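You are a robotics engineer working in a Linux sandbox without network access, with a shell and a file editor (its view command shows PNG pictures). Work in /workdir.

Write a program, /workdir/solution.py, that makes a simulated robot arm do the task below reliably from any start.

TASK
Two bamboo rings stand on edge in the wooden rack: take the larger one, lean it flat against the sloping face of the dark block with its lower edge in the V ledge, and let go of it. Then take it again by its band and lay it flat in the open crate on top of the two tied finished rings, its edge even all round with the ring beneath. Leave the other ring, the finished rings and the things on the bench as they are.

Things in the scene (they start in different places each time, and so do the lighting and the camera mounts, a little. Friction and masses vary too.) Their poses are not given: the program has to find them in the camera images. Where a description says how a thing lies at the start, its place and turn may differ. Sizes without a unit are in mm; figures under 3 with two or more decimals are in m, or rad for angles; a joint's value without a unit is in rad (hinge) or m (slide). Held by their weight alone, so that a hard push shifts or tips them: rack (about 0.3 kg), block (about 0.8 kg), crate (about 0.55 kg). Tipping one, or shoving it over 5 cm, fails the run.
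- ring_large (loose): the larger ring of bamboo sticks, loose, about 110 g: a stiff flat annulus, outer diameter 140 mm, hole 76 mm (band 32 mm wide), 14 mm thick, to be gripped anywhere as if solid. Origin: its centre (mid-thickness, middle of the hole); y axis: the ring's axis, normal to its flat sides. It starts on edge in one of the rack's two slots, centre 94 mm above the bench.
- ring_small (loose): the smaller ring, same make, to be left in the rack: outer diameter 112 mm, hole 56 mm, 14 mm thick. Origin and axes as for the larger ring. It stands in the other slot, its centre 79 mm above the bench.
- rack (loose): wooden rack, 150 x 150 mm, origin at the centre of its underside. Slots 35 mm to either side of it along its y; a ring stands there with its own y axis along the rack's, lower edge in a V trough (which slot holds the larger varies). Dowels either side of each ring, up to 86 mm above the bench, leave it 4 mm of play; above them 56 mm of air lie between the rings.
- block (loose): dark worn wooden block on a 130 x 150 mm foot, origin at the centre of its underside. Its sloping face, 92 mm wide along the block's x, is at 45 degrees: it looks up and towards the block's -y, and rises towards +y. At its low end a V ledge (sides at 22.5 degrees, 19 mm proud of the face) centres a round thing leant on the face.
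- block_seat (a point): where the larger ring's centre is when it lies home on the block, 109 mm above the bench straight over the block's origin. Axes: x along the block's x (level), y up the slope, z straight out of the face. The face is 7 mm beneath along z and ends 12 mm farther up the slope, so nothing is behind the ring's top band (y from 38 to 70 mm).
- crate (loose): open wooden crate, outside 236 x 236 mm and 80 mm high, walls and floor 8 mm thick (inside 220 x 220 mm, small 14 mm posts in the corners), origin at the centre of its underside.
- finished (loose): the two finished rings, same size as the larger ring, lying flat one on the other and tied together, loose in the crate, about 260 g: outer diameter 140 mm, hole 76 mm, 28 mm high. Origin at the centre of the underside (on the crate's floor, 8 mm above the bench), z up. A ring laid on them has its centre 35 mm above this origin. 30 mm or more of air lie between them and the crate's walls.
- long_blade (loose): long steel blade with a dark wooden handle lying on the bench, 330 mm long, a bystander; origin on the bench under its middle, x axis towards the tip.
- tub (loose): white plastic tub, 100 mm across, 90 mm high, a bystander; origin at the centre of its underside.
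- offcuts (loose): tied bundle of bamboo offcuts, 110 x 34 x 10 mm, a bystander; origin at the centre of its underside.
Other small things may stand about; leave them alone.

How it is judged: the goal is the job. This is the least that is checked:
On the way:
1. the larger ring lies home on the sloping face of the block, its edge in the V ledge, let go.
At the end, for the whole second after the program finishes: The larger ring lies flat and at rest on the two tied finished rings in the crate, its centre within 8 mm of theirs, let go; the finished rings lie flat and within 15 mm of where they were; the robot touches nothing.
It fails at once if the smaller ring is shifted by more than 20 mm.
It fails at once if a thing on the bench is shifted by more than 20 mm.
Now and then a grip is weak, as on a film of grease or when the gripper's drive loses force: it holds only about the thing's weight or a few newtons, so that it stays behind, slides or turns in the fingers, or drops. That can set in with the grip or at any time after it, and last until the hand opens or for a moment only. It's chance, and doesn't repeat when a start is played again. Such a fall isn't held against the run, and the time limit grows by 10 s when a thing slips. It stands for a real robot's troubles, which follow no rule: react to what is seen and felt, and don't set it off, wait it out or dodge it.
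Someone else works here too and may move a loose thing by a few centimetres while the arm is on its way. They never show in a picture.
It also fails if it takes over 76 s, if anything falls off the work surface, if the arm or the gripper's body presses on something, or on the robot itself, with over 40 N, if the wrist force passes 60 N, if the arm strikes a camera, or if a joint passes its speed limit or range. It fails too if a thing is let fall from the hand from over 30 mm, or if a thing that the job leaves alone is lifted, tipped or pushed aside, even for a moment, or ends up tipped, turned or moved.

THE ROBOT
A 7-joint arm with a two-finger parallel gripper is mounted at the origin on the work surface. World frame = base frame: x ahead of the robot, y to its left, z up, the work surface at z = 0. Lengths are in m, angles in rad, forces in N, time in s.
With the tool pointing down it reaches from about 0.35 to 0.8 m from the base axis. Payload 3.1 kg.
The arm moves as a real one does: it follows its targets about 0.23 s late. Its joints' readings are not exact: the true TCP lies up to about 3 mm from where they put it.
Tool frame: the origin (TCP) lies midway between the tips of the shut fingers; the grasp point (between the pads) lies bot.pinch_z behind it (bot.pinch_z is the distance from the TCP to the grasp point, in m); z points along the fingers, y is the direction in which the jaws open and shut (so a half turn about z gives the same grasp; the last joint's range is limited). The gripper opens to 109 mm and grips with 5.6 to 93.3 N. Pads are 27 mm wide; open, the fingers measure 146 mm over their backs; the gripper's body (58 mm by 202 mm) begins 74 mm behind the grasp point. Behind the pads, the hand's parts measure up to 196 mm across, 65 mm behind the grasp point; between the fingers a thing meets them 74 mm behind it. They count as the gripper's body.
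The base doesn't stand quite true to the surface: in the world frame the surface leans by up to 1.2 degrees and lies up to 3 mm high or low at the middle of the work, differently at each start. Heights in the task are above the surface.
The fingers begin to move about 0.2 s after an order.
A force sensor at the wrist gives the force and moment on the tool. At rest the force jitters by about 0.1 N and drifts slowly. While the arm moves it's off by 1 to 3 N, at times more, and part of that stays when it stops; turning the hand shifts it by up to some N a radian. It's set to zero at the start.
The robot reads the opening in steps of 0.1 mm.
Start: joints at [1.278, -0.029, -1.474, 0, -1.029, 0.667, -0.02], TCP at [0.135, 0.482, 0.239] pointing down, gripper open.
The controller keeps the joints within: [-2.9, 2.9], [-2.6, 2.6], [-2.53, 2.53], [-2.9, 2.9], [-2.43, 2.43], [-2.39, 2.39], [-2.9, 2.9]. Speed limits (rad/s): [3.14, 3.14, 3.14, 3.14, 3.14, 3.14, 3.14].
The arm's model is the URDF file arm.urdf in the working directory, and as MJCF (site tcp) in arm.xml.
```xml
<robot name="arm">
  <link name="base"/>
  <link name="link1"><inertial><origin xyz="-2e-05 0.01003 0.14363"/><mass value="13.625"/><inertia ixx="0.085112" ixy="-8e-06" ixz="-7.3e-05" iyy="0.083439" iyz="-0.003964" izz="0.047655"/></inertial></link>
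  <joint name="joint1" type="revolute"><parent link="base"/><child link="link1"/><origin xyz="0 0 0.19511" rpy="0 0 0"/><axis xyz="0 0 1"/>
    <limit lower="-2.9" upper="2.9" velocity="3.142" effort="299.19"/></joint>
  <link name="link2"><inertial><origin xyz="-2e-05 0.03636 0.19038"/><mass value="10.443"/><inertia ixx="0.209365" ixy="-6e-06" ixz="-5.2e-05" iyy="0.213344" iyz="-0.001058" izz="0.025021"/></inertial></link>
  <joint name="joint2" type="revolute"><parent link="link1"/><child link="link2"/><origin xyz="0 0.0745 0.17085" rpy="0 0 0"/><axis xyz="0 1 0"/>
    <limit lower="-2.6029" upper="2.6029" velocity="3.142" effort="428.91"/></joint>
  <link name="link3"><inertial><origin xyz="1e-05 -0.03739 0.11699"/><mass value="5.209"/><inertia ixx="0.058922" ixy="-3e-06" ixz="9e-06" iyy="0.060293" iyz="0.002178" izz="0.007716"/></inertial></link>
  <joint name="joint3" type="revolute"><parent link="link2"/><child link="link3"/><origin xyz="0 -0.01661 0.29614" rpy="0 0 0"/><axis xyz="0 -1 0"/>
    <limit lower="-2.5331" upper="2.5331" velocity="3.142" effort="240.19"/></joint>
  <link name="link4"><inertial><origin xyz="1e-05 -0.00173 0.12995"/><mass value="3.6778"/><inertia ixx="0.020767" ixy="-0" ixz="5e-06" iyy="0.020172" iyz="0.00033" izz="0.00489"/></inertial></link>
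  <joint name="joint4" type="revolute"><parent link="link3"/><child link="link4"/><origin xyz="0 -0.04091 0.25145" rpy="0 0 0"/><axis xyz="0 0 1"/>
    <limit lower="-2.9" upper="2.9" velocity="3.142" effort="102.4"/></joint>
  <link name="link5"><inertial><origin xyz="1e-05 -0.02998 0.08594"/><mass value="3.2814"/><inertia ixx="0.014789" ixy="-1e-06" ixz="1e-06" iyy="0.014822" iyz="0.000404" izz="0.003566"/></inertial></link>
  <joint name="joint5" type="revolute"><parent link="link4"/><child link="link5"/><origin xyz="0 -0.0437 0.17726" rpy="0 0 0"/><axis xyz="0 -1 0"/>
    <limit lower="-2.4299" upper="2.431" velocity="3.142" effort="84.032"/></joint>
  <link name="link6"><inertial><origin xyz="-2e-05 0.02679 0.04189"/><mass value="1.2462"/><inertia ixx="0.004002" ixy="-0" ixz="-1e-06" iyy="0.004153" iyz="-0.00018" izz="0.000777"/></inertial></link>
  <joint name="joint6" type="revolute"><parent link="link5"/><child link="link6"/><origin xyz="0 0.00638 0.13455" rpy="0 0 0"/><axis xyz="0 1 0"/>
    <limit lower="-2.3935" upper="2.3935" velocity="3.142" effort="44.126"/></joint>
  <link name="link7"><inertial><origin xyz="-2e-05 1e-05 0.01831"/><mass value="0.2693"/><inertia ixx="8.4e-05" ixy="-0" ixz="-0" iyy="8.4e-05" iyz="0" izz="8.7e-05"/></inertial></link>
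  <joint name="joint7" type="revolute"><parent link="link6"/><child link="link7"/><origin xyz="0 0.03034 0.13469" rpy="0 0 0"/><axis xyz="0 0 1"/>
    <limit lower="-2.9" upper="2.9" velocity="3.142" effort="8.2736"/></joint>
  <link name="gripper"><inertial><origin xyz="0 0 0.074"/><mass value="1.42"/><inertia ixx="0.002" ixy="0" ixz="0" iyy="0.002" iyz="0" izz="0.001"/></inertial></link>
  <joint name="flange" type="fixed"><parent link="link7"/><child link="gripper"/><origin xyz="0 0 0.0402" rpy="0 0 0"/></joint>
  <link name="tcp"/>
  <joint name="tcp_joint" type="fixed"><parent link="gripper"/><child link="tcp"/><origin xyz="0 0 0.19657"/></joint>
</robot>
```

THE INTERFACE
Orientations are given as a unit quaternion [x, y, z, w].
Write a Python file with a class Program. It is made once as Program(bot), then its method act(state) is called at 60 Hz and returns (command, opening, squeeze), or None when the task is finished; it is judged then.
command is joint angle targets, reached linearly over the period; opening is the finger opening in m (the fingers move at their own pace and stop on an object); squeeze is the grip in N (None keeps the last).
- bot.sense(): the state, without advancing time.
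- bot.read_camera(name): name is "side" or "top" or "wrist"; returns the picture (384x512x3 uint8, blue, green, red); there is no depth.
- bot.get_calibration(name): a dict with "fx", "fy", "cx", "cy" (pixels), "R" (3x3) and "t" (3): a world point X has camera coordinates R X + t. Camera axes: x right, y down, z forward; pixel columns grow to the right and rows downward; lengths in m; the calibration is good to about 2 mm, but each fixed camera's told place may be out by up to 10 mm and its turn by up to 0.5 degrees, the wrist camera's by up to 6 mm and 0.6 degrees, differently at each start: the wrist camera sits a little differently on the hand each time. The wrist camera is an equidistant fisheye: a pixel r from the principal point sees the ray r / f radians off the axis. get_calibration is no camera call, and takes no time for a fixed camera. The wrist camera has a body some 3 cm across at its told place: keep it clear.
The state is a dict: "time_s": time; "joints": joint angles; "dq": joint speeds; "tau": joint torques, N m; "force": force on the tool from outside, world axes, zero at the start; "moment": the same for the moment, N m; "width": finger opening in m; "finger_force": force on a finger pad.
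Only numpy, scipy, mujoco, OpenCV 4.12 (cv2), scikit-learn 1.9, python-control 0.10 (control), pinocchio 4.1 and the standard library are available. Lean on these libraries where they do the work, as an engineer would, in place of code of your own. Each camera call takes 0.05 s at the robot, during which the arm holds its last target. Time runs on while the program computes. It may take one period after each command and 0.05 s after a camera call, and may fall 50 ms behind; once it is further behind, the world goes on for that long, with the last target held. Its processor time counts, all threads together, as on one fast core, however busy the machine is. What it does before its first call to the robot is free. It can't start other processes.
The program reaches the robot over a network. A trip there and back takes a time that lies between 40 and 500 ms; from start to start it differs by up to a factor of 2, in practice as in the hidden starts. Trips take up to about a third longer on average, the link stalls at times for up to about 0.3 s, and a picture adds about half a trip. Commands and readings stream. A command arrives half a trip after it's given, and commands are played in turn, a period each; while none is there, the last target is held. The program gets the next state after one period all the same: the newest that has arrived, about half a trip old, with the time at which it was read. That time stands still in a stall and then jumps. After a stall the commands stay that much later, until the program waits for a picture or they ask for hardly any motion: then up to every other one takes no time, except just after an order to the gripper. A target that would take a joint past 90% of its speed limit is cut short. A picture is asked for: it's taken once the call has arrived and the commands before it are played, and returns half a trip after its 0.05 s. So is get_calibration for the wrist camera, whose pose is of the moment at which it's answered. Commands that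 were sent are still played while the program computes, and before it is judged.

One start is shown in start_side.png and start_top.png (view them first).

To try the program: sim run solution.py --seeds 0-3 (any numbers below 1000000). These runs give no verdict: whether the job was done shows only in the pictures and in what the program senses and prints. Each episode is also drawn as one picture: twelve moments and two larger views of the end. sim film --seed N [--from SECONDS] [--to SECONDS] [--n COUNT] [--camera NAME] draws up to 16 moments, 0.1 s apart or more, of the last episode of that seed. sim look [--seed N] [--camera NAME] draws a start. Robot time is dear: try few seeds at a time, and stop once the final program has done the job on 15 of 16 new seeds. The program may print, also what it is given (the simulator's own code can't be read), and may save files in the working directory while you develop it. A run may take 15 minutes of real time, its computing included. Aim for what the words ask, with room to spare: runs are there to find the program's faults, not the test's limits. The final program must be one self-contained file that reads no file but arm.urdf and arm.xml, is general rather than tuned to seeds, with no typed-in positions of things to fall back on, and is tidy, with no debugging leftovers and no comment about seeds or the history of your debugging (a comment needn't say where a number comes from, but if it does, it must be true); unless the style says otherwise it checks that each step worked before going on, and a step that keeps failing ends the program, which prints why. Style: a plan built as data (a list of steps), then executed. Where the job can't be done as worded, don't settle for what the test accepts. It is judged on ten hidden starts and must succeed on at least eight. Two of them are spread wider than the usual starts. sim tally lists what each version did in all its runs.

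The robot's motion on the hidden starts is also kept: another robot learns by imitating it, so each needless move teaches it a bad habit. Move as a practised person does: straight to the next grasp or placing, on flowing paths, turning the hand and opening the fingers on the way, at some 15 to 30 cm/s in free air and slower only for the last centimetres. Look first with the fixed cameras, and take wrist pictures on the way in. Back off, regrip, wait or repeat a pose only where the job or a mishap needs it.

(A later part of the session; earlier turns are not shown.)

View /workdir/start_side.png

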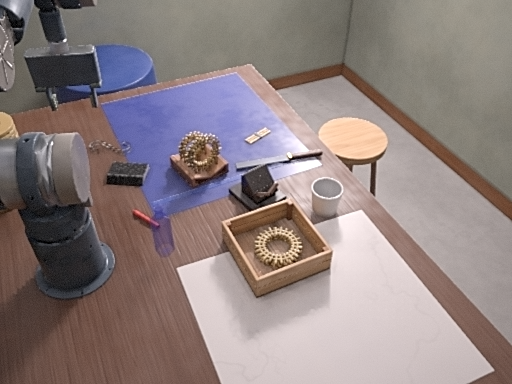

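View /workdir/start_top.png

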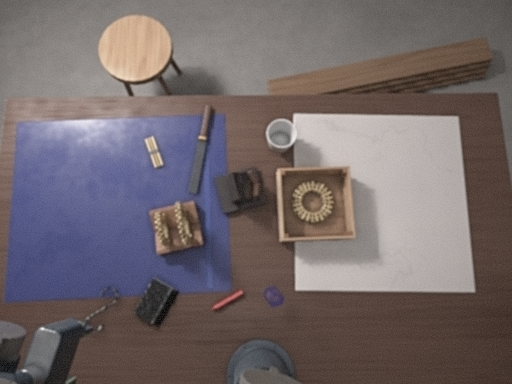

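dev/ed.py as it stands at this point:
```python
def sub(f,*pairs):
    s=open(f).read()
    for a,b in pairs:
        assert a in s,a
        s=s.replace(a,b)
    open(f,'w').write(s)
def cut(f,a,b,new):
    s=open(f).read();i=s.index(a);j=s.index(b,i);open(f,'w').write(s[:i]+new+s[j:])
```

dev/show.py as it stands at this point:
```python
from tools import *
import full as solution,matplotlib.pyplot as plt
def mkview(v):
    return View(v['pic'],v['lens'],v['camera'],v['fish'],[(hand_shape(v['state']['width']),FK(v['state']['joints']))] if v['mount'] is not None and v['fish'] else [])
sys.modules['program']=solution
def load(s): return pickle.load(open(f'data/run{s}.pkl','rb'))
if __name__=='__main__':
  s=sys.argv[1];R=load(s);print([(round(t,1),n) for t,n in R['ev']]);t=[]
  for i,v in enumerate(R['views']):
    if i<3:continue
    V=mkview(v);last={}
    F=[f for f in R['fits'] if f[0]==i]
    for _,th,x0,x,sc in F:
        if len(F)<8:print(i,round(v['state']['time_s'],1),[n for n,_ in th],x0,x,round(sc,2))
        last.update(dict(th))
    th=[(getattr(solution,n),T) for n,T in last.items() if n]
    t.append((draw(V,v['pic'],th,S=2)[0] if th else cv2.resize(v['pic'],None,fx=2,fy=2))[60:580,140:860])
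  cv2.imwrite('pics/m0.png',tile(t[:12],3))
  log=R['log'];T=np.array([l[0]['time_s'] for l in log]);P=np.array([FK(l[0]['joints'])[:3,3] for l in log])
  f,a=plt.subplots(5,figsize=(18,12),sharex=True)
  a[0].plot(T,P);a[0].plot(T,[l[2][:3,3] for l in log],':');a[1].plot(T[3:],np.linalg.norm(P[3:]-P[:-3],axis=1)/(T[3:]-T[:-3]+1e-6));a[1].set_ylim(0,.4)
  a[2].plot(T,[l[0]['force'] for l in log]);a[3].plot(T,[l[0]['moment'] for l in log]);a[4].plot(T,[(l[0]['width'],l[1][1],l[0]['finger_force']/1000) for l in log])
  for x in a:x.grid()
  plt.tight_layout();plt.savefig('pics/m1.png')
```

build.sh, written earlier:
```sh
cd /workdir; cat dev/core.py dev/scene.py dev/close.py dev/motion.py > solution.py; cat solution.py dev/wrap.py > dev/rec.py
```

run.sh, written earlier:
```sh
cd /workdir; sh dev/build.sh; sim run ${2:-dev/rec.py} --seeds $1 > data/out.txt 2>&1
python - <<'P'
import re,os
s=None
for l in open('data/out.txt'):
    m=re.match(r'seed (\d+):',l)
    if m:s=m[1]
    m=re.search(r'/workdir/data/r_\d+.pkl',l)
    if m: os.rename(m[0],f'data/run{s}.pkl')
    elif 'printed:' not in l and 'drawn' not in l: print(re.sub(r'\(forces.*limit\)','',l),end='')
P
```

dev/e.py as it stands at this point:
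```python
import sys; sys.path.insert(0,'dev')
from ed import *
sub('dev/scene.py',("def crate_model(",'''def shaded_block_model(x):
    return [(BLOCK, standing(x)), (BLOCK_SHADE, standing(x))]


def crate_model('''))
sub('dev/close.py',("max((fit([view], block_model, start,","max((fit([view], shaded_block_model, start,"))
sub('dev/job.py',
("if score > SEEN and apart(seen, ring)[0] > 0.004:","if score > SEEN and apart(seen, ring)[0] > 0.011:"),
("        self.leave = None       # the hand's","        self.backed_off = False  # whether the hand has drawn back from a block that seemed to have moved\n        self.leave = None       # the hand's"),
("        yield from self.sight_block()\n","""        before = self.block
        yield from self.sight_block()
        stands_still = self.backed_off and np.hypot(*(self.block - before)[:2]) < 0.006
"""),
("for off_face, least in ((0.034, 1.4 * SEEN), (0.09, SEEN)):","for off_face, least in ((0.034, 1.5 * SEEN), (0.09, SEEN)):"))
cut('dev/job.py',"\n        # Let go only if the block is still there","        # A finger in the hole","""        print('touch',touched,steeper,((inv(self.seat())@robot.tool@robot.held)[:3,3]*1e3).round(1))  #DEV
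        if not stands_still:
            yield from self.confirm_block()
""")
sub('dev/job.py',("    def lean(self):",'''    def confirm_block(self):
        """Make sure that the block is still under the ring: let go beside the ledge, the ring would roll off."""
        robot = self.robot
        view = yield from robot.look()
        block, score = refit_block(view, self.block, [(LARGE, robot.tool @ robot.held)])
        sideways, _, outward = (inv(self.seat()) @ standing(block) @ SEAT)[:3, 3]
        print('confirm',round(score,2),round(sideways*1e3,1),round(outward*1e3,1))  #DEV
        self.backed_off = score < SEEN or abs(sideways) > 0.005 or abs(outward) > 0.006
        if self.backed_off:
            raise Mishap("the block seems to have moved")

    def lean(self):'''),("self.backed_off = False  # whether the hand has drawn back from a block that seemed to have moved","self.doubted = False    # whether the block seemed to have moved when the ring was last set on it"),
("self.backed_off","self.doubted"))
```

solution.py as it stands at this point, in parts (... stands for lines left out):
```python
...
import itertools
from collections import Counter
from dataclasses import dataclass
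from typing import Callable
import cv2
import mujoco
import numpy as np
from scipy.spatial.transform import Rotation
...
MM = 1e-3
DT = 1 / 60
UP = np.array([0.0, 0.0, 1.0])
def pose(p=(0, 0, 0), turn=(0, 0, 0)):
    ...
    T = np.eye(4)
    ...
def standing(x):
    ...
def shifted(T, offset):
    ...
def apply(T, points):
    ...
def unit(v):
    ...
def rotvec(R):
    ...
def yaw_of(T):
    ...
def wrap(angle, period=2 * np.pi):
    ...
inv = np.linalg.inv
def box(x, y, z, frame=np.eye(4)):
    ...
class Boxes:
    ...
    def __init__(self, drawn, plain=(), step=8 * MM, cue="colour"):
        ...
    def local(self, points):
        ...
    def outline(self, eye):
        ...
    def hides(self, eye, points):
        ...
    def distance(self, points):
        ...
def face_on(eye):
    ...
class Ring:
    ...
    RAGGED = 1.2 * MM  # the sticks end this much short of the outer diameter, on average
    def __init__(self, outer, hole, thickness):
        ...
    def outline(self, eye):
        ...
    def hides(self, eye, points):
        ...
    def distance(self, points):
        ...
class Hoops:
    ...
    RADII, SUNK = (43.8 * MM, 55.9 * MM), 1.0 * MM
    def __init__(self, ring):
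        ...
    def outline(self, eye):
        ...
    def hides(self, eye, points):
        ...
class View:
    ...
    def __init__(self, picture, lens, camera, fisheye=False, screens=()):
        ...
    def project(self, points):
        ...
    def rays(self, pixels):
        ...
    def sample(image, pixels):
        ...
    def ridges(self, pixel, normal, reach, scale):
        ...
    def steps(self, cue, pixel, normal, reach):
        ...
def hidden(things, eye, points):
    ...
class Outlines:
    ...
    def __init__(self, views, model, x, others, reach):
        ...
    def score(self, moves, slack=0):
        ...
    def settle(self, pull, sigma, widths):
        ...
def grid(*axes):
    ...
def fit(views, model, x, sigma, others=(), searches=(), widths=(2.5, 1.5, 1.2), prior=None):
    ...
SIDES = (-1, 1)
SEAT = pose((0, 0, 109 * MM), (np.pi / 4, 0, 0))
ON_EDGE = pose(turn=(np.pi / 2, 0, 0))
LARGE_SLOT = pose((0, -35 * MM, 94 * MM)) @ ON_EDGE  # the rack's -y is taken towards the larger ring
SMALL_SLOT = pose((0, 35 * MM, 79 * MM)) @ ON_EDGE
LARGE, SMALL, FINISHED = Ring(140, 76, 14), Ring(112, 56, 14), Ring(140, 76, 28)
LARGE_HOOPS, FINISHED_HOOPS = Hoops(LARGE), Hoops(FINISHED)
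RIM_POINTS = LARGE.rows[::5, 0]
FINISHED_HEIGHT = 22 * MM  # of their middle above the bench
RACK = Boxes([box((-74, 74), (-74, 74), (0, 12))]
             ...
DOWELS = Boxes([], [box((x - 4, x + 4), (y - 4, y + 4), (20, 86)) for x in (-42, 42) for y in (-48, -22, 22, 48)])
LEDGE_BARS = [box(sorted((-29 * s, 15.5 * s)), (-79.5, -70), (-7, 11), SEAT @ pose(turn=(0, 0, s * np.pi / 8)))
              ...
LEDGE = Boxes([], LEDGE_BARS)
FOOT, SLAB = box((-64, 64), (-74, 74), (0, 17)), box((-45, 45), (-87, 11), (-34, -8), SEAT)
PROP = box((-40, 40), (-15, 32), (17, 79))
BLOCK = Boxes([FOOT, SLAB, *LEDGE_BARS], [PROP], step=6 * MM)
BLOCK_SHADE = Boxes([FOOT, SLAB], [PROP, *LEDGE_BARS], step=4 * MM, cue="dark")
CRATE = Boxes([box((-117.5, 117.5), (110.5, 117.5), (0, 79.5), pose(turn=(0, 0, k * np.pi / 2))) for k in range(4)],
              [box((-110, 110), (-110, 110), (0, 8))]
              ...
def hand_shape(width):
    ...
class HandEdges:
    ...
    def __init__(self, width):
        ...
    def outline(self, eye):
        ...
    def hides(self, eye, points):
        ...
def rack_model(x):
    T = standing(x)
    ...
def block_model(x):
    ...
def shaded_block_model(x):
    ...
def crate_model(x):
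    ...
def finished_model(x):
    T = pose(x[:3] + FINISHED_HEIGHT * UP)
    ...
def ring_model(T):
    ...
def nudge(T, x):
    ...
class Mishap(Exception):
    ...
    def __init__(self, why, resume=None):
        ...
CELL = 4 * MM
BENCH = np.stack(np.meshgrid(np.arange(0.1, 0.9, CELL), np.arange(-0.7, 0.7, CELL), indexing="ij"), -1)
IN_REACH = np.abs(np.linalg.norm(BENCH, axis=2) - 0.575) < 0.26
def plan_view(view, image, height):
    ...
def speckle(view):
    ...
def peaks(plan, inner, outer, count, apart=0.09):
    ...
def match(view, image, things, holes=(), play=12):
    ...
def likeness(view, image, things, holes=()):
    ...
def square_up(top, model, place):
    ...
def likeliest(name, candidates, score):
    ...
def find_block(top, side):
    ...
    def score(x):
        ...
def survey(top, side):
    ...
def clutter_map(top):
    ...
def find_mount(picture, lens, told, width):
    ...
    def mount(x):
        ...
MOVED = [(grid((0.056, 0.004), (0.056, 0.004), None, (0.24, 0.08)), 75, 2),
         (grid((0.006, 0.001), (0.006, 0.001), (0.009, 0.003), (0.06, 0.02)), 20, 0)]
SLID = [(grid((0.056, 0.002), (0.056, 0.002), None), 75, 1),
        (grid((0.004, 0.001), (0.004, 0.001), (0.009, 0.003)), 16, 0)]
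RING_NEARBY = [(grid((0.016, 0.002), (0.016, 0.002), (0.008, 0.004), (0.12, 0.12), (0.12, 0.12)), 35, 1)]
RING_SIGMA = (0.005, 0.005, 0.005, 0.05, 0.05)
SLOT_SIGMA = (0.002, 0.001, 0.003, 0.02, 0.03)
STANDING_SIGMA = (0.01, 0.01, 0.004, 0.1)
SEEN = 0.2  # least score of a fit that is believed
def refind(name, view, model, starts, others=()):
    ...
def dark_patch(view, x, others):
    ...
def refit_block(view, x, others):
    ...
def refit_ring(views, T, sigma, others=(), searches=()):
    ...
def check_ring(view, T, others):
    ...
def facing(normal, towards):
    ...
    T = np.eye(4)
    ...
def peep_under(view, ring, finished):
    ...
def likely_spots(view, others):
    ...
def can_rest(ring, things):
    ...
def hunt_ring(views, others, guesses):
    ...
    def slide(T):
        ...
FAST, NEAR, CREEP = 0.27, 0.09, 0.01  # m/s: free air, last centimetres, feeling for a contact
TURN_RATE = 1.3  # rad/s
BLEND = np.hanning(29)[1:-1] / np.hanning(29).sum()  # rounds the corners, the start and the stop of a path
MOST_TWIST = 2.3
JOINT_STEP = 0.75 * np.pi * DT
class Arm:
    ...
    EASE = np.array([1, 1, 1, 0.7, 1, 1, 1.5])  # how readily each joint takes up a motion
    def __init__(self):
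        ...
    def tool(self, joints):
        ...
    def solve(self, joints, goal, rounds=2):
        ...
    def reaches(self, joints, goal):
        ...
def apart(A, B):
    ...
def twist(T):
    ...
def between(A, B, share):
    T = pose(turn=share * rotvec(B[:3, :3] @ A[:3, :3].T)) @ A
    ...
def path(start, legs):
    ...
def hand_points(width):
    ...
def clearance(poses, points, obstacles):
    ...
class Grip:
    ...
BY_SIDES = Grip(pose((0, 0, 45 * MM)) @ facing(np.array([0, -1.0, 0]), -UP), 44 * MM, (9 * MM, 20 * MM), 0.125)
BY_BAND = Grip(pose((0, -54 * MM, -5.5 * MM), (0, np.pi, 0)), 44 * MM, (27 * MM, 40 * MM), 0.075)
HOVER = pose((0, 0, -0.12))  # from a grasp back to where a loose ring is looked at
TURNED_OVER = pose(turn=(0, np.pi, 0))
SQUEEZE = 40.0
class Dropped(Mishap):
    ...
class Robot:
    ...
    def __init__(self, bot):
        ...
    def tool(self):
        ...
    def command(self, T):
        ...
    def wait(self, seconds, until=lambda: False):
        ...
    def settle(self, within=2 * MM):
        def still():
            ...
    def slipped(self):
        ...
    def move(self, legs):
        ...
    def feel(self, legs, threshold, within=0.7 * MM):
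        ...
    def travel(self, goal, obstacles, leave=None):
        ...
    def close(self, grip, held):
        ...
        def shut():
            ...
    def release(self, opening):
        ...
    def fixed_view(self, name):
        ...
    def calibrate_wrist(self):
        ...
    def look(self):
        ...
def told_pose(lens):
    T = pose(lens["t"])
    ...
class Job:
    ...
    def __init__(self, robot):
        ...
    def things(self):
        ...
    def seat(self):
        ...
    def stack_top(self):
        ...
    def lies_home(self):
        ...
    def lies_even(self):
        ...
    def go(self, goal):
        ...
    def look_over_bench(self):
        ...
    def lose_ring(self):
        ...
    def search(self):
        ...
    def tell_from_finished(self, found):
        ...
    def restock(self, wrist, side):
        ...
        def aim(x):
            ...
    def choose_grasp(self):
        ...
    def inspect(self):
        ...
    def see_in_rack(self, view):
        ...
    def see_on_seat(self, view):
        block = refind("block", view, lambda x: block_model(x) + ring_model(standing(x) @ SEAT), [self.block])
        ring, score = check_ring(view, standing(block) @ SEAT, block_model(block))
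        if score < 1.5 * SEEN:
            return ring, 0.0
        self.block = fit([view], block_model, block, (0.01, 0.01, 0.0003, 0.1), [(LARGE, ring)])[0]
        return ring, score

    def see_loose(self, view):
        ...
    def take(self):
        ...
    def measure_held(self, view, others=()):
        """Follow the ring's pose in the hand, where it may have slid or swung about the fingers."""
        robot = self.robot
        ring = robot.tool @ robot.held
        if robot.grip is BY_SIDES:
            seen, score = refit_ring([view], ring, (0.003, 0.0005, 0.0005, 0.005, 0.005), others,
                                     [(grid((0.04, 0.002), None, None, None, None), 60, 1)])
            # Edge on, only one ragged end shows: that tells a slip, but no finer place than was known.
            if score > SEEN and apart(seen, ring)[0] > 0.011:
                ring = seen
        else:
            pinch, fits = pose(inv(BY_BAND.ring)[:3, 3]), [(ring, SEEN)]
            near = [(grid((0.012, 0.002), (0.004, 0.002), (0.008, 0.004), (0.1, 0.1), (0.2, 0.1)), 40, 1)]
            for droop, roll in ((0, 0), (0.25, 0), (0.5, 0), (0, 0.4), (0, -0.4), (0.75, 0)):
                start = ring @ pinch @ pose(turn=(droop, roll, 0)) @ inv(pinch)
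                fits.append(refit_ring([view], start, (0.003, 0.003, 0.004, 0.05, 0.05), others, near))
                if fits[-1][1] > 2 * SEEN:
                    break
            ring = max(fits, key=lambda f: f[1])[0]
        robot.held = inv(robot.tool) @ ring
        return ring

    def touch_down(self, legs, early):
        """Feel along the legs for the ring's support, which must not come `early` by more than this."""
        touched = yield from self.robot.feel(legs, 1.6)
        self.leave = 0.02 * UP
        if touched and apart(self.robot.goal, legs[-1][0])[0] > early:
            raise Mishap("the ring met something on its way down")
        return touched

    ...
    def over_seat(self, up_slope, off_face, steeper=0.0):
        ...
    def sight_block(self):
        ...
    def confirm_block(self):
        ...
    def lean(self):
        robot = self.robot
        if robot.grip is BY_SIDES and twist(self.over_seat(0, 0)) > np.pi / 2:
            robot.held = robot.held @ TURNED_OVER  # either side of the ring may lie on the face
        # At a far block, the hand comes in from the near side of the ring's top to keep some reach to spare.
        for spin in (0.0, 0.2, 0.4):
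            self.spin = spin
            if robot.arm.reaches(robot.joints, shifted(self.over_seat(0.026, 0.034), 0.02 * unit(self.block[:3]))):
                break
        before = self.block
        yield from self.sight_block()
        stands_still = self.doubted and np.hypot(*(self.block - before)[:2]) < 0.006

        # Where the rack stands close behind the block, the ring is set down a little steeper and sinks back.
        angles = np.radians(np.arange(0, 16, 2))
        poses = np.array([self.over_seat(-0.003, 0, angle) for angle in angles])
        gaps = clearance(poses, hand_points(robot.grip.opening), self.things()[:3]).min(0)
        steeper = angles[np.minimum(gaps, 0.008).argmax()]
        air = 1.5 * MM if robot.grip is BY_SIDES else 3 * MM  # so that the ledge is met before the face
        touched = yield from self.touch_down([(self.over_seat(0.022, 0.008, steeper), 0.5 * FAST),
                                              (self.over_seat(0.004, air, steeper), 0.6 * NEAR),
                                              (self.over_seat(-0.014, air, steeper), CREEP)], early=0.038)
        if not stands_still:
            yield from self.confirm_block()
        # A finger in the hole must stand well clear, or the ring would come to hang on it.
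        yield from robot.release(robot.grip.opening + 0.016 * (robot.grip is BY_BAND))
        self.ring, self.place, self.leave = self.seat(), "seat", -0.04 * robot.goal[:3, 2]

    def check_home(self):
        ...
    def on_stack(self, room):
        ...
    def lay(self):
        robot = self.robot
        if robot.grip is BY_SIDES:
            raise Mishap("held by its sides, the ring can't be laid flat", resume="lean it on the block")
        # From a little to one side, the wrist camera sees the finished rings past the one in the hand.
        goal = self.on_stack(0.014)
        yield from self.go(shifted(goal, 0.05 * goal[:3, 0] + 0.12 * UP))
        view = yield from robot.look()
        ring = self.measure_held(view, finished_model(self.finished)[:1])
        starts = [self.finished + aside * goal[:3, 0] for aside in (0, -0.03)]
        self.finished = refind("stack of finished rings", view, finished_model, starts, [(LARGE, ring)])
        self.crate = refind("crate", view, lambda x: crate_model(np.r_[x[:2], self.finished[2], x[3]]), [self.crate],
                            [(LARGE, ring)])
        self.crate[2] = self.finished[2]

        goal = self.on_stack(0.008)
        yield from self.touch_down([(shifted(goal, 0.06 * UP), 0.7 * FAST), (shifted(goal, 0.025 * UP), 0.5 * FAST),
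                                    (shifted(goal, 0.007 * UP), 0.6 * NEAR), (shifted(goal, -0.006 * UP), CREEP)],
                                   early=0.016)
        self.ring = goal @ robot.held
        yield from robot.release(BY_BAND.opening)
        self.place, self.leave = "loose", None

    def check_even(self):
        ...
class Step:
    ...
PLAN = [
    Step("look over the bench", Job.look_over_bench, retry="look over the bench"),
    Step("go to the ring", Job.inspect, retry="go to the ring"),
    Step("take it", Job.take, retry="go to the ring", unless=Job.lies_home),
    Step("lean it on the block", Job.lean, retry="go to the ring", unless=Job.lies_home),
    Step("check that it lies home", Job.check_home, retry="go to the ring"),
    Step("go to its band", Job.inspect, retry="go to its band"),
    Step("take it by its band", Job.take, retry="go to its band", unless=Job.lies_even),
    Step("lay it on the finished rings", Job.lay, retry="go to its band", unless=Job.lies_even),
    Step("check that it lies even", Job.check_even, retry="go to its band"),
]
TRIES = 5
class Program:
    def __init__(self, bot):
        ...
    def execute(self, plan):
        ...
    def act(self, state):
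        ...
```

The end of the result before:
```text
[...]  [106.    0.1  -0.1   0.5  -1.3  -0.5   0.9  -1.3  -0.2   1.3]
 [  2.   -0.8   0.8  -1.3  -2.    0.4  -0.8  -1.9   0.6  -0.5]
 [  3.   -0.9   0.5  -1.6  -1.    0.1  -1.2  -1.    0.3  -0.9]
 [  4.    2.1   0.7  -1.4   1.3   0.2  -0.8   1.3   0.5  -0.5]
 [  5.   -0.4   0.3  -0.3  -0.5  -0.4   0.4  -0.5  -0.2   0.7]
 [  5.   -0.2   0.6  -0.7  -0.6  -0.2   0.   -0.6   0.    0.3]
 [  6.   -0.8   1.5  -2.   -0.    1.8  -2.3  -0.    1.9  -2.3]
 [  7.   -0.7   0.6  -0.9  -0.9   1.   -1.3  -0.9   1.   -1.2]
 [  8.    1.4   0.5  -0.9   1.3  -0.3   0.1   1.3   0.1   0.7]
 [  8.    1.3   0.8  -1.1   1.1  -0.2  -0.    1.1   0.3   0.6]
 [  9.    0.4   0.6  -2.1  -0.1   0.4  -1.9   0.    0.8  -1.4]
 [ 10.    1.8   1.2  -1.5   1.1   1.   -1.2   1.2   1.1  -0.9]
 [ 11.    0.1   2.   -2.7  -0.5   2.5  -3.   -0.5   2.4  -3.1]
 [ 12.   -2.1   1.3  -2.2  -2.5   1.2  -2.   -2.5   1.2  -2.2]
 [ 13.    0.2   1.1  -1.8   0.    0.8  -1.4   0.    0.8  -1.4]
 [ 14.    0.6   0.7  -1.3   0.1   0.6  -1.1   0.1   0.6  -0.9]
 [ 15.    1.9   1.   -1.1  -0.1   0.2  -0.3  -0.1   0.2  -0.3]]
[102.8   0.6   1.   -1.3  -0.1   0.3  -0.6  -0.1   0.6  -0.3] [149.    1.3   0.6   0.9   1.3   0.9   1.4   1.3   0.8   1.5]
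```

```bash
cd /workdir; cat > dev/e.py <<'E'
import sys; sys.path.insert(0,'dev')
from ed import *
sub('dev/job.py',("self.block = fit([view], block_model, block, (0.01","self.block = fit([view], shaded_block_model, block, (0.01"),
("        return touched\n",""),("print('touch',touched,","print('touch',"),
("""        touched = yield from self.touch_down([(self.over_seat(0.022, 0.008, steeper), 0.5 * FAST),
                                              (self.over_seat(0.004, air, steeper), 0.6 * NEAR),
                                              (self.over_seat(-0.014, air, steeper), CREEP)], early=0.038)
""","""        yield from self.touch_down([(self.over_seat(0.022, 0.008, steeper), 0.5 * FAST),
                                    (self.over_seat(0.004, air, steeper), 0.6 * NEAR),
                                    (self.over_seat(-0.014, air, steeper), CREEP)], early=0.038)
"""))
E
python dev/e.py; sh dev/build.sh; awk 'length>120{print FILENAME": "FNR}' solution.py; sed -n '/def over_seat/,/def check_home/p' solution.py; sh dev/run.sh 500-501
```

```text
    def over_seat(self, up_slope, off_face, steeper=0.0):
        """Tool pose that holds the ring near its seat, tipped up about its lower edge by `steeper`."""
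        edge = pose((0, -LARGE.outer, -LARGE.half))
        tipped = edge @ pose(turn=(steeper, 0, 0)) @ inv(edge) @ pose(turn=(0, 0, self.spin))
        return self.seat() @ pose((0, up_slope, off_face)) @ tipped @ inv(self.robot.held)

    def sight_block(self):
        """Bring the ring before the block and measure both; from farther back if the first look leaves doubt."""
        for off_face, least in ((0.034, 1.5 * SEEN), (0.09, SEEN)):
            yield from self.go(self.over_seat(0.026, off_face))
            view = yield from self.robot.look()
            block, score = refit_block(view, self.block, [(LARGE, self.measure_held(view))])
            if score > least:
                self.block = block
                return
        raise Mishap("the block is not where it was")

    def confirm_block(self):
        """Make sure that the block is still under the ring: let go beside the ledge, the ring would roll off."""
        robot = self.robot
        view = yield from robot.look()
        block, score = refit_block(view, self.block, [(LARGE, robot.tool @ robot.held)])
        sideways, _, outward = (inv(self.seat()) @ standing(block) @ SEAT)[:3, 3]
        self.doubted = score < SEEN or abs(sideways) > 0.005 or abs(outward) > 0.006
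        if self.doubted:
            raise Mishap("the block seems to have moved")

    def lean(self):
        robot = self.robot
        if robot.grip is BY_SIDES and twist(self.over_seat(0, 0)) > np.pi / 2:
            robot.held = robot.held @ TURNED_OVER  # either side of the ring may lie on the face
        # At a far block, the hand comes in from the near side of the ring's top to keep some reach to spare.
        for spin in (0.0, 0.2, 0.4):
            self.spin = spin
            if robot.arm.reaches(robot.joints, shifted(self.over_seat(0.026, 0.034), 0.02 * unit(self.block[:3]))):
                break
        before = self.block
        yield from self.sight_block()
        stands_still = self.doubted and np.hypot(*(self.block - before)[:2]) < 0.006

        # Where the rack stands close behind the block, the ring is set down a little steeper and sinks back.
        angles = np.radians(np.arange(0, 16, 2))
        poses = np.array([self.over_seat(-0.003, 0, angle) for angle in angles])
        gaps = clearance(poses, hand_points(robot.grip.opening), self.things()[:3]).min(0)
        steeper = angles[np.minimum(gaps, 0.008).argmax()]
        air = 1.5 * MM if robot.grip is BY_SIDES else 3 * MM  # so that the ledge is met before the face
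        yield from self.touch_down([(self.over_seat(0.022, 0.008, steeper), 0.5 * FAST),
                                    (self.over_seat(0.004, air, steeper), 0.6 * NEAR),
                                    (self.over_seat(-0.014, air, steeper), CREEP)], early=0.038)
        if not stands_still:
            yield from self.confirm_block()
        # A finger in the hole must stand well clear, or the ring would come to hang on it.
        yield from robot.release(robot.grip.opening + 0.016 * (robot.grip is BY_BAND))
        self.ring, self.place, self.leave = self.seat(), "seat", -0.04 * robot.goal[:3, 2]

    def check_home(self):
seed 500: ran (22.57 s, 1.18 s of it while the program computed)
  peaks : {'wrist_N': 7.85, 'joint_speed': 0.44}; upsets: ['block was moved 22 mm at 8.4 s']
    touch 0.0 [-0.1  3.8  2.3]
    confirm 0.33 0.9 2.2
    seat [ 0.6  1.6 -2.4]
    laid [ 0.3 -0.2  3.9]
    peep []
    Done: the ring lies flat, 0.8 mm from the centre of the finished rings.
seed 501: ran (22.52 s, 1.13 s of it while the program computed)
  peaks : {'wrist_N': 15.89, 'joint_speed': 0.4}
    touch 0.0 [-0.3 -2.3  1.3]
    confirm 0.51 1.1 -1.4
    seat [-1.4  0.6 -2. ]
    laid [ 0.1 -0.   0.7]
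    peep []
    Done: the ring lies flat, 0.2 mm from the centre of the finished rings.
2 run
```

```bash
cd /workdir; md5sum solution.py; sim run solution.py --seeds 600-603 | sed 's/(forces.*limit)//' | grep -v printed:
```

```text
f458b4b3135ccc722a94ef9e1bc35129  solution.py
seed 600: ran (23.76 s, 1.19 s of it while the program computed)
  peaks : {'wrist_N': 4.07, 'joint_speed': 0.44}
    Done: the ring lies flat, 0.8 mm from the centre of the finished rings.
seed 601: ran (22.52 s, 1.18 s of it while the program computed)
  peaks : {'wrist_N': 4.03, 'joint_speed': 0.5}
    Done: the ring lies flat, 0.9 mm from the centre of the finished rings.
seed 602: ran (23.85 s, 1.23 s of it while the program computed)
  peaks : {'wrist_N': 14.43, 'joint_speed': 0.44}
    Done: the ring lies flat, 1.0 mm from the centre of the finished rings.
seed 603: ran (24.29 s, 1.27 s of it while the program computed)
  peaks : {'wrist_N': 13.32, 'joint_speed': 0.4}
    Done: the ring lies flat, 0.9 mm from the centre of the finished rings.
seed 600 drawn, picture: /workdir/pics/film_90_600.png
seed 601 drawn, picture: /workdir/pics/film_90_601.png
seed 602 drawn, picture: /workdir/pics/film_90_602.png
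seed 603 drawn, picture: /workdir/pics/film_90_603.png
4 run
```

```bash
cd /workdir; sim run solution.py --seeds 604-607 | sed 's/(forces.*limit)//' | grep -v printed:
```

```text
seed 604: ran (23.21 s, 1.23 s of it while the program computed)
  peaks : {'wrist_N': 15.34, 'joint_speed': 0.49}; upsets: ['block was moved 19 mm at 8.3 s']
    Done: the ring lies flat, 0.3 mm from the centre of the finished rings.
seed 605: ran (25.73 s, 1.21 s of it while the program computed)
  peaks : {'wrist_N': 15.08, 'joint_speed': 0.48}
    Done: the ring lies flat, 1.0 mm from the centre of the finished rings.
seed 606: ran (32.84 s, 1.71 s of it while the program computed)
  peaks : {'wrist_N': 4.67, 'joint_speed': 0.41}; upsets: ['block was moved 31 mm at 7.3 s']
    13.4 s, check that it lies home: the ring does not lie home on the block.
    22.5 s, lay it on the finished rings: the ring slipped from the fingers.
    Done: the ring lies flat, 0.9 mm from the centre of the finished rings.
seed 607: ran (24.01 s, 1.18 s of it while the program computed)
  peaks : {'wrist_N': 9.07, 'joint_speed': 0.4}; upsets: ['block was moved 21 mm at 8.3 s']
    Done: the ring lies flat, 0.6 mm from the centre of the finished rings.
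seed 604 drawn, picture: /workdir/pics/film_94_604.png
seed 605 drawn, picture: /workdir/pics/film_94_605.png
seed 606 drawn, picture: /workdir/pics/film_94_606.png
seed 607 drawn, picture: /workdir/pics/film_94_607.png
4 run
```

```bash
cd /workdir; sh dev/run.sh 606; python dev/show.py 606 | cut -c1-200 | head -24
```

View /workdir/pics/m0.png

```text
seed 606: ran (28.91 s, 1.68 s of it while the program computed)
  peaks : {'wrist_N': 7.0, 'joint_speed': 0.41}; upsets: ['block was moved 31 mm at 7.4 s']
    touch 0.0 [-0.2  0.8  1.6]
    confirm 0.48 0.6 -2.0
    seat [ 5.4  2.  -3.5]
    13.4 s, check that it lies home: the ring does not lie home on the block.
    touch 0.0 [-0.5  2.1  2.6]
    confirm 0.51 0.6 -6.0
    seat [-1.9  0.3 -0.8]
    laid [ 0.3 -0.1  4.2]
    peep []
    Done: the ring lies flat, 1.1 mm from the centre of the finished rings.
1 run
[(0.0, 'look over the bench'), (0.4, 'go to the ring'), (3.5, 'take it'), (5.6, 'lean it on the block'), (11.0, 'check that it lies home'), (13.4, 'go to the ring'), (13.4, 'take it'), (15.1, 'lean it
3 3.5 ['RACK', 'LARGE', 'SMALL'] [0.4683 0.275  0.0002 2.873 ] [0.4639 0.2728 0.005  2.8713] 0.48
3 3.5 ['RACK', 'LARGE', 'SMALL'] [0.4683 0.275  0.0002 6.0146] [0.4642 0.2729 0.0103 6.0101] 0.42
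3 3.5 ['LARGE', 'LARGE_HOOPS'] [0. 0. 0. 0. 0.] [-0.0005 -0.     -0.0011  0.0064 -0.0014] 0.35
4 8.5 ['LARGE', 'LARGE_HOOPS'] [0. 0. 0. 0. 0.] [-0.0144 -0.      0.      0.0021 -0.0003] 0.29
4 8.5 ['BLOCK', 'BLOCK_SHADE'] [ 0.5452  0.0058 -0.     -0.0331] [0.5335 0.0268 0.0014 0.0223] 0.23
4 8.5 ['BLOCK', 'BLOCK_SHADE'] [ 0.5452  0.0058 -0.     -0.0331] [0.5083 0.0268 0.0052 0.0154] 0.53
4 8.5 ['BLOCK', 'BLOCK_SHADE'] [ 0.5138  0.0269 -0.      0.0149] [0.5083 0.0268 0.0052 0.0156] 0.53
5 10.5 ['BLOCK', 'BLOCK_SHADE'] [0.5083 0.0268 0.0052 0.0156] [ 0.5089  0.0239 -0.0005  0.0029] 0.48
5 10.5 ['BLOCK', 'BLOCK_SHADE'] [0.5083 0.0268 0.0052 0.0156] [0.5091 0.0246 0.0017 0.0032] 0.48
5 10.5 ['BLOCK', 'BLOCK_SHADE'] [ 0.5123  0.0308  0.0052 -0.0084] [ 0.5089  0.0238 -0.0006  0.0033] 0.48
6 13.4 ['BLOCK', 'LARGE', 'LARGE_HOOPS'] [0.5083 0.0268 0.0052 0.0156] [ 0.5162  0.022   0.0062 -0.0876] 0.44
6 13.4 ['LARGE', 'LARGE_HOOPS'] [0. 0. 0. 0. 0.] [-0.0002 -0.0001 -0.0014 -0.0117  0.0389] 0.51
6 13.4 ['LARGE', 'LARGE_HOOPS'] [0. 0. 0. 0. 0.] [-0.0002 -0.0001 -0.0014 -0.0117  0.0389] 0.51
6 13.4 ['BLOCK', 'BLOCK_SHADE'] [ 0.5162  0.022   0.0062 -0.0876] [ 0.5106  0.0191  0.0062 -0.0128] 0.41
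7 16.3 ['LARGE', 'LARGE_HOOPS'] [0. 0. 0. 0. 0.] [-0.0015  0.0017  0.0009 -0.0006  0.0608] 0.41
7 16.3 ['BLOCK', 'BLOCK_SHADE'] [ 0.5106  0.0191  0.0062 -0.0128] [0.5092 0.0195 0.0019 0.0014] 0.51
7 16.3 ['BLOCK', 'BLOCK_SHADE'] [ 0.5106  0.0191  0.0062 -0.0128] [0.5092 0.0195 0.0019 0.0014] 0.51
7 16.3 ['BLOCK', 'BLOCK_SHADE'] [0.5106 0.0189 0.0062 0.0352] [0.5092 0.0193 0.0035 0.0017] 0.51
8 18.1 ['BLOCK', 'BLOCK_SHADE'] [0.5092 0.0195 0.0019 0.0014] [ 0.5097  0.0193 -0.0068 -0.0035] 0.51
8 18.1 ['BLOCK', 'BLOCK_SHADE'] [0.5092 0.0195 0.0019 0.0014] [ 0.5097  0.0193 -0.0068 -0.0035] 0.51
8 18.1 ['BLOCK', 'BLOCK_SHADE'] [0.5132 0.0195 0.0019 0.0014] [ 0.5097  0.0193 -0.0068 -0.0035] 0.51
9 19.9 ['BLOCK', 'LARGE', 'LARGE_HOOPS'] [0.5092 0.0195 0.0019 0.0014] [ 0.5091  0.0181  0.0039 -0.0004] 0.51
9 19.9 ['LARGE', 'LARGE_HOOPS'] [0. 0. 0. 0. 0.] [-0.0004  0.     -0.0006  0.0042 -0.0054] 0.51
```

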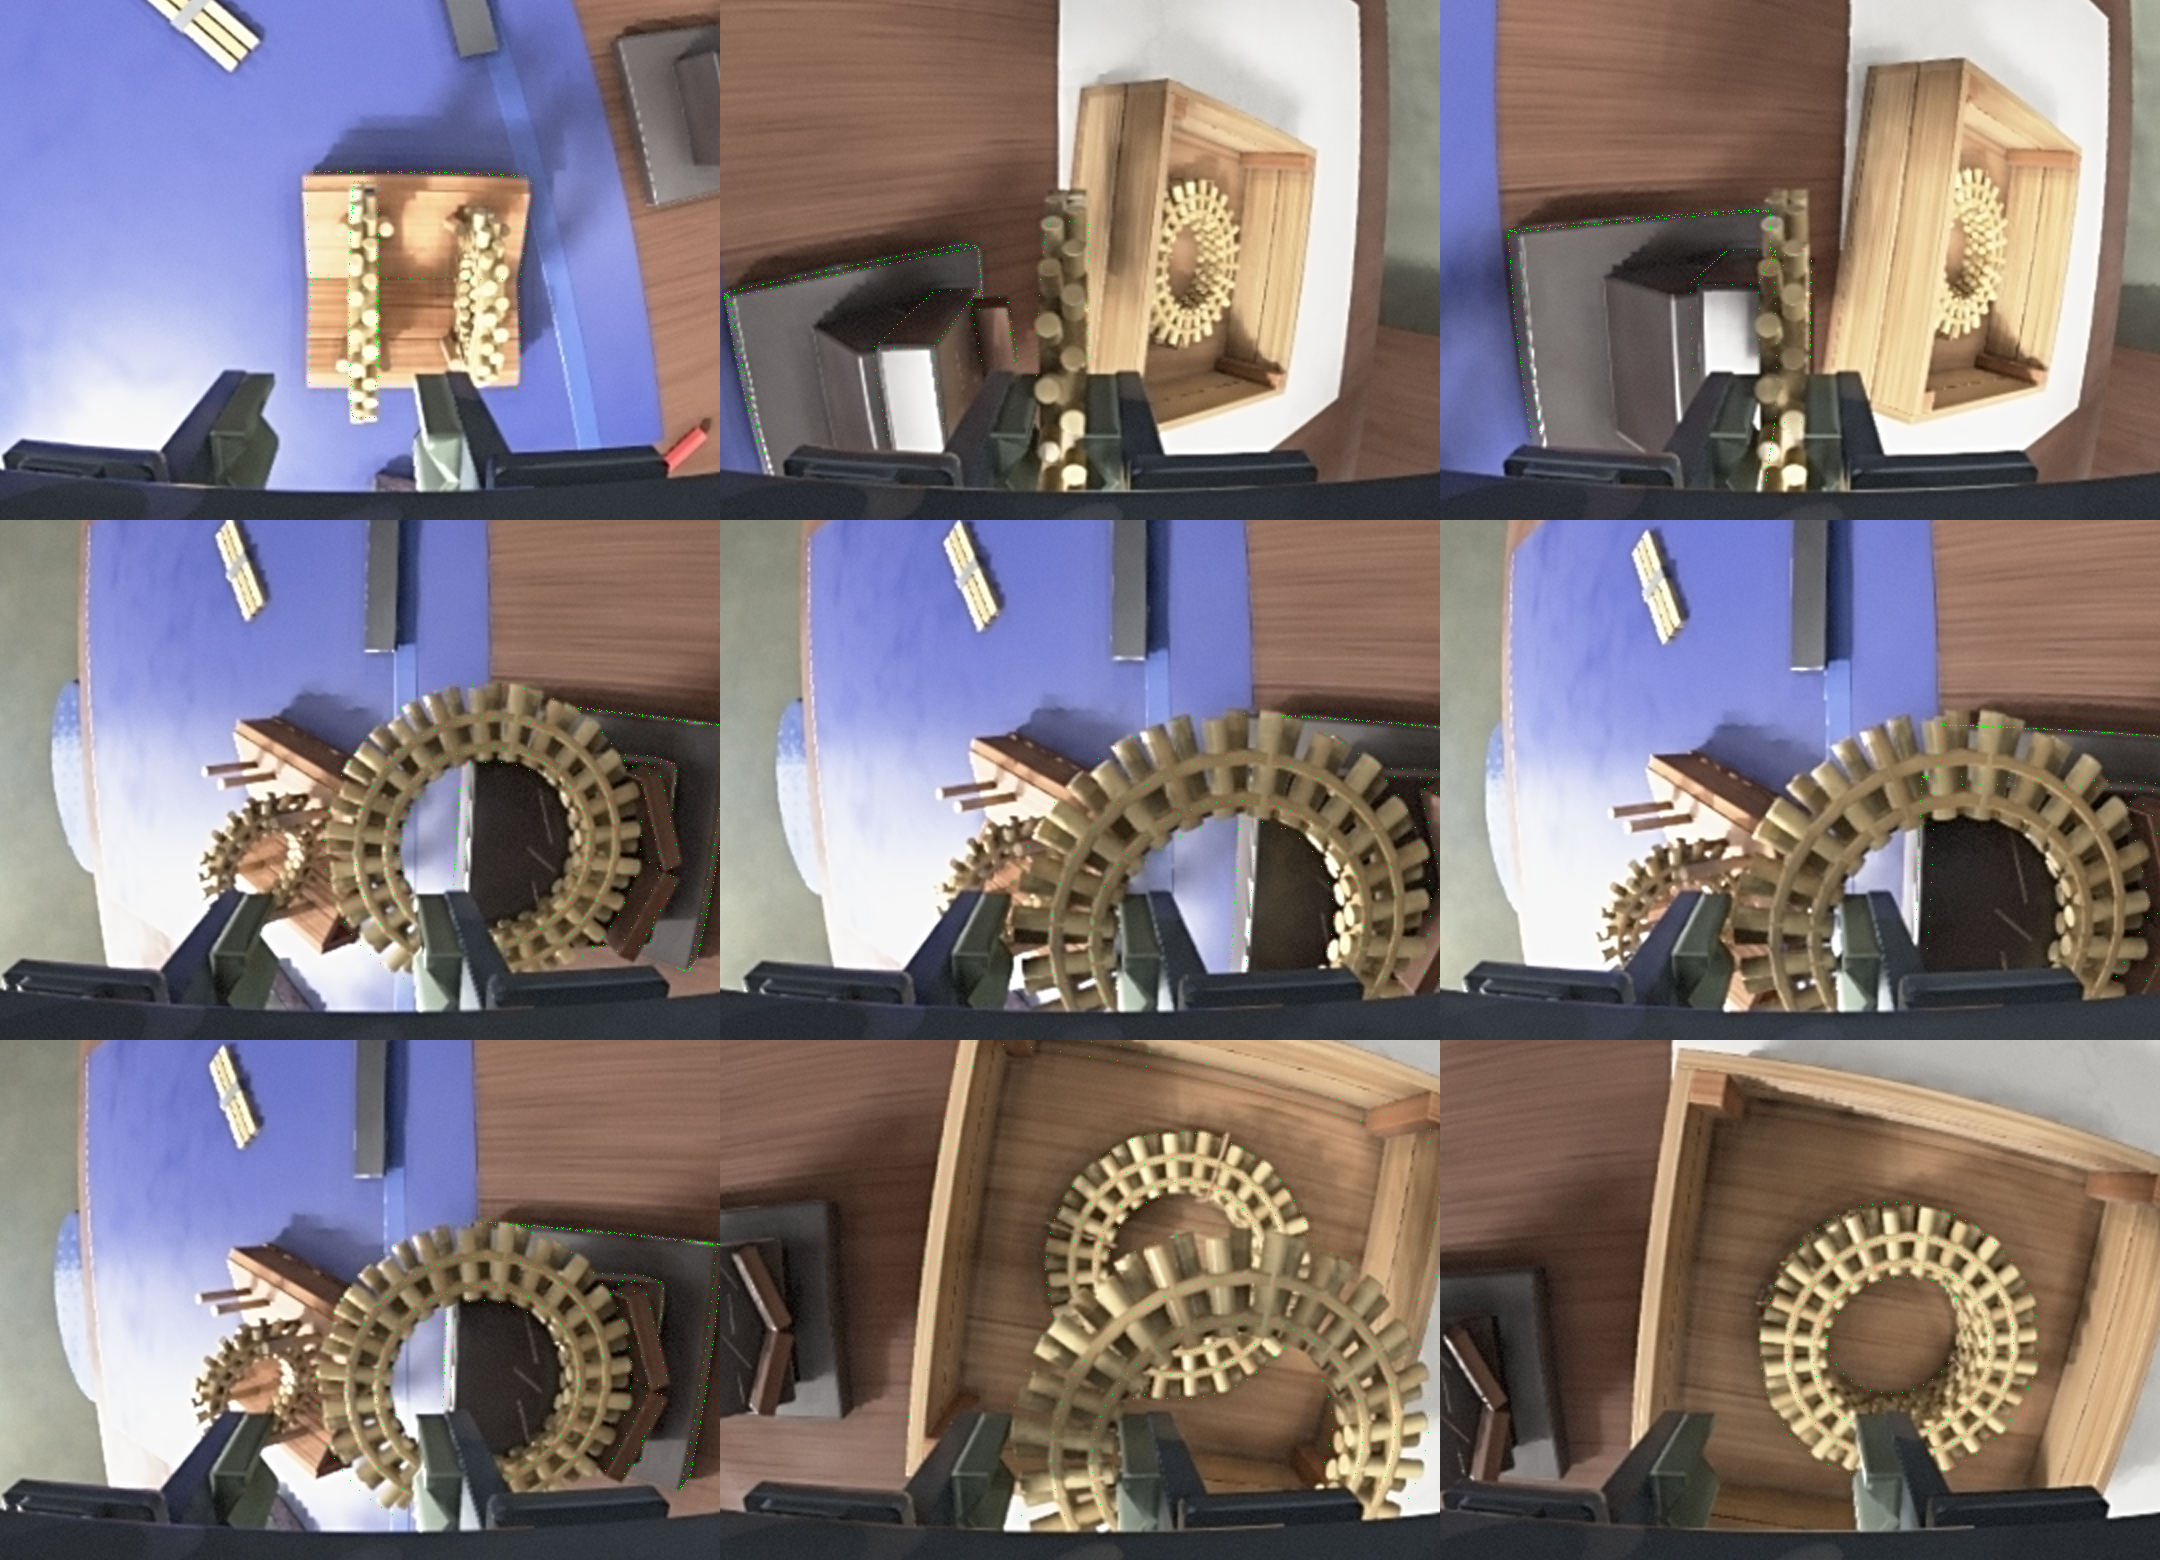

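```bash
cd /workdir; cat > dev/e.py <<'E'
import sys; sys.path.insert(0,'dev')
from ed import *
cut('dev/job.py',"        if robot.grip is BY_SIDES:\n            seen, score","        robot.held = inv(robot.tool) @ ring","""        if robot.grip is BY_SIDES:
            return ring  # it hangs straight from the fingers, and edge on its place can't be told any better
        pinch, fits = pose(inv(BY_BAND.ring)[:3, 3]), [(ring, SEEN)]
        near = [(grid((0.012, 0.002), (0.004, 0.002), (0.008, 0.004), (0.1, 0.1), (0.2, 0.1)), 40, 1)]
        for droop, roll in ((0, 0), (0.25, 0), (0.5, 0), (0, 0.4), (0, -0.4), (0.75, 0)):
            start = ring @ pinch @ pose(turn=(droop, roll, 0)) @ inv(pinch)
            fits.append(refit_ring([view], start, (0.003, 0.003, 0.004, 0.05, 0.05), others, near))
            if fits[-1][1] > 2 * SEEN:
                break
        ring = max(fits, key=lambda f: f[1])[0]
""")
E
python dev/e.py; sh dev/build.sh; awk 'length>120{print FILENAME": "FNR}' solution.py; md5sum solution.py; sed -n '/def measure_held/,/def over_seat/p' solution.py;  sim run solution.py --seeds 700-703 | sed 's/(forces.*limit)//' | grep -v printed:
```

```text
9131f97670456ac327211c5a666c2d12  solution.py
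    def measure_held(self, view, others=()):
        """Follow the ring's pose in the hand, where it may have slid or swung about the fingers."""
        robot = self.robot
        ring = robot.tool @ robot.held
        if robot.grip is BY_SIDES:
            return ring  # it hangs straight from the fingers, and edge on its place can't be told any better
        pinch, fits = pose(inv(BY_BAND.ring)[:3, 3]), [(ring, SEEN)]
        near = [(grid((0.012, 0.002), (0.004, 0.002), (0.008, 0.004), (0.1, 0.1), (0.2, 0.1)), 40, 1)]
        for droop, roll in ((0, 0), (0.25, 0), (0.5, 0), (0, 0.4), (0, -0.4), (0.75, 0)):
            start = ring @ pinch @ pose(turn=(droop, roll, 0)) @ inv(pinch)
            fits.append(refit_ring([view], start, (0.003, 0.003, 0.004, 0.05, 0.05), others, near))
            if fits[-1][1] > 2 * SEEN:
                break
        ring = max(fits, key=lambda f: f[1])[0]
        robot.held = inv(robot.tool) @ ring
        return ring

    def touch_down(self, legs, early):
        """Feel along the legs for the ring's support, which must not come `early` by more than this."""
        touched = yield from self.robot.feel(legs, 1.6)
        self.leave = 0.02 * UP
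        if touched and apart(self.robot.goal, legs[-1][0])[0] > early:
            raise Mishap("the ring met something on its way down")

    # ---- the block

    def over_seat(self, up_slope, off_face, steeper=0.0):
seed 700: ran (24.08 s, 1.19 s of it while the program computed)
  peaks : {'wrist_N': 20.36, 'joint_speed': 0.53}; upsets: ['block was moved 31 mm at 8.3 s']
    Done: the ring lies flat, 0.9 mm from the centre of the finished rings.
seed 701: ran (22.81 s, 1.22 s of it while the program computed)
  peaks : {'wrist_N': 10.91, 'joint_speed': 0.43}; upsets: ['block was moved 23 mm at 7.8 s']
    Done: the ring lies flat, 1.3 mm from the centre of the finished rings.
seed 702: ran (23.41 s, 1.18 s of it while the program computed)
  peaks : {'wrist_N': 6.37, 'joint_speed': 0.44}
    Done: the ring lies flat, 0.7 mm from the centre of the finished rings.
seed 703: ran (24.61 s, 1.23 s of it while the program computed)
  peaks : {'wrist_N': 10.15, 'joint_speed': 0.4}
    Done: the ring lies flat, 1.0 mm from the centre of the finished rings.
seed 700 drawn, picture: /workdir/pics/film_99_700.png
seed 701 drawn, picture: /workdir/pics/film_99_701.png
seed 702 drawn, picture: /workdir/pics/film_99_702.png
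seed 703 drawn, picture: /workdir/pics/film_99_703.png
4 run
```

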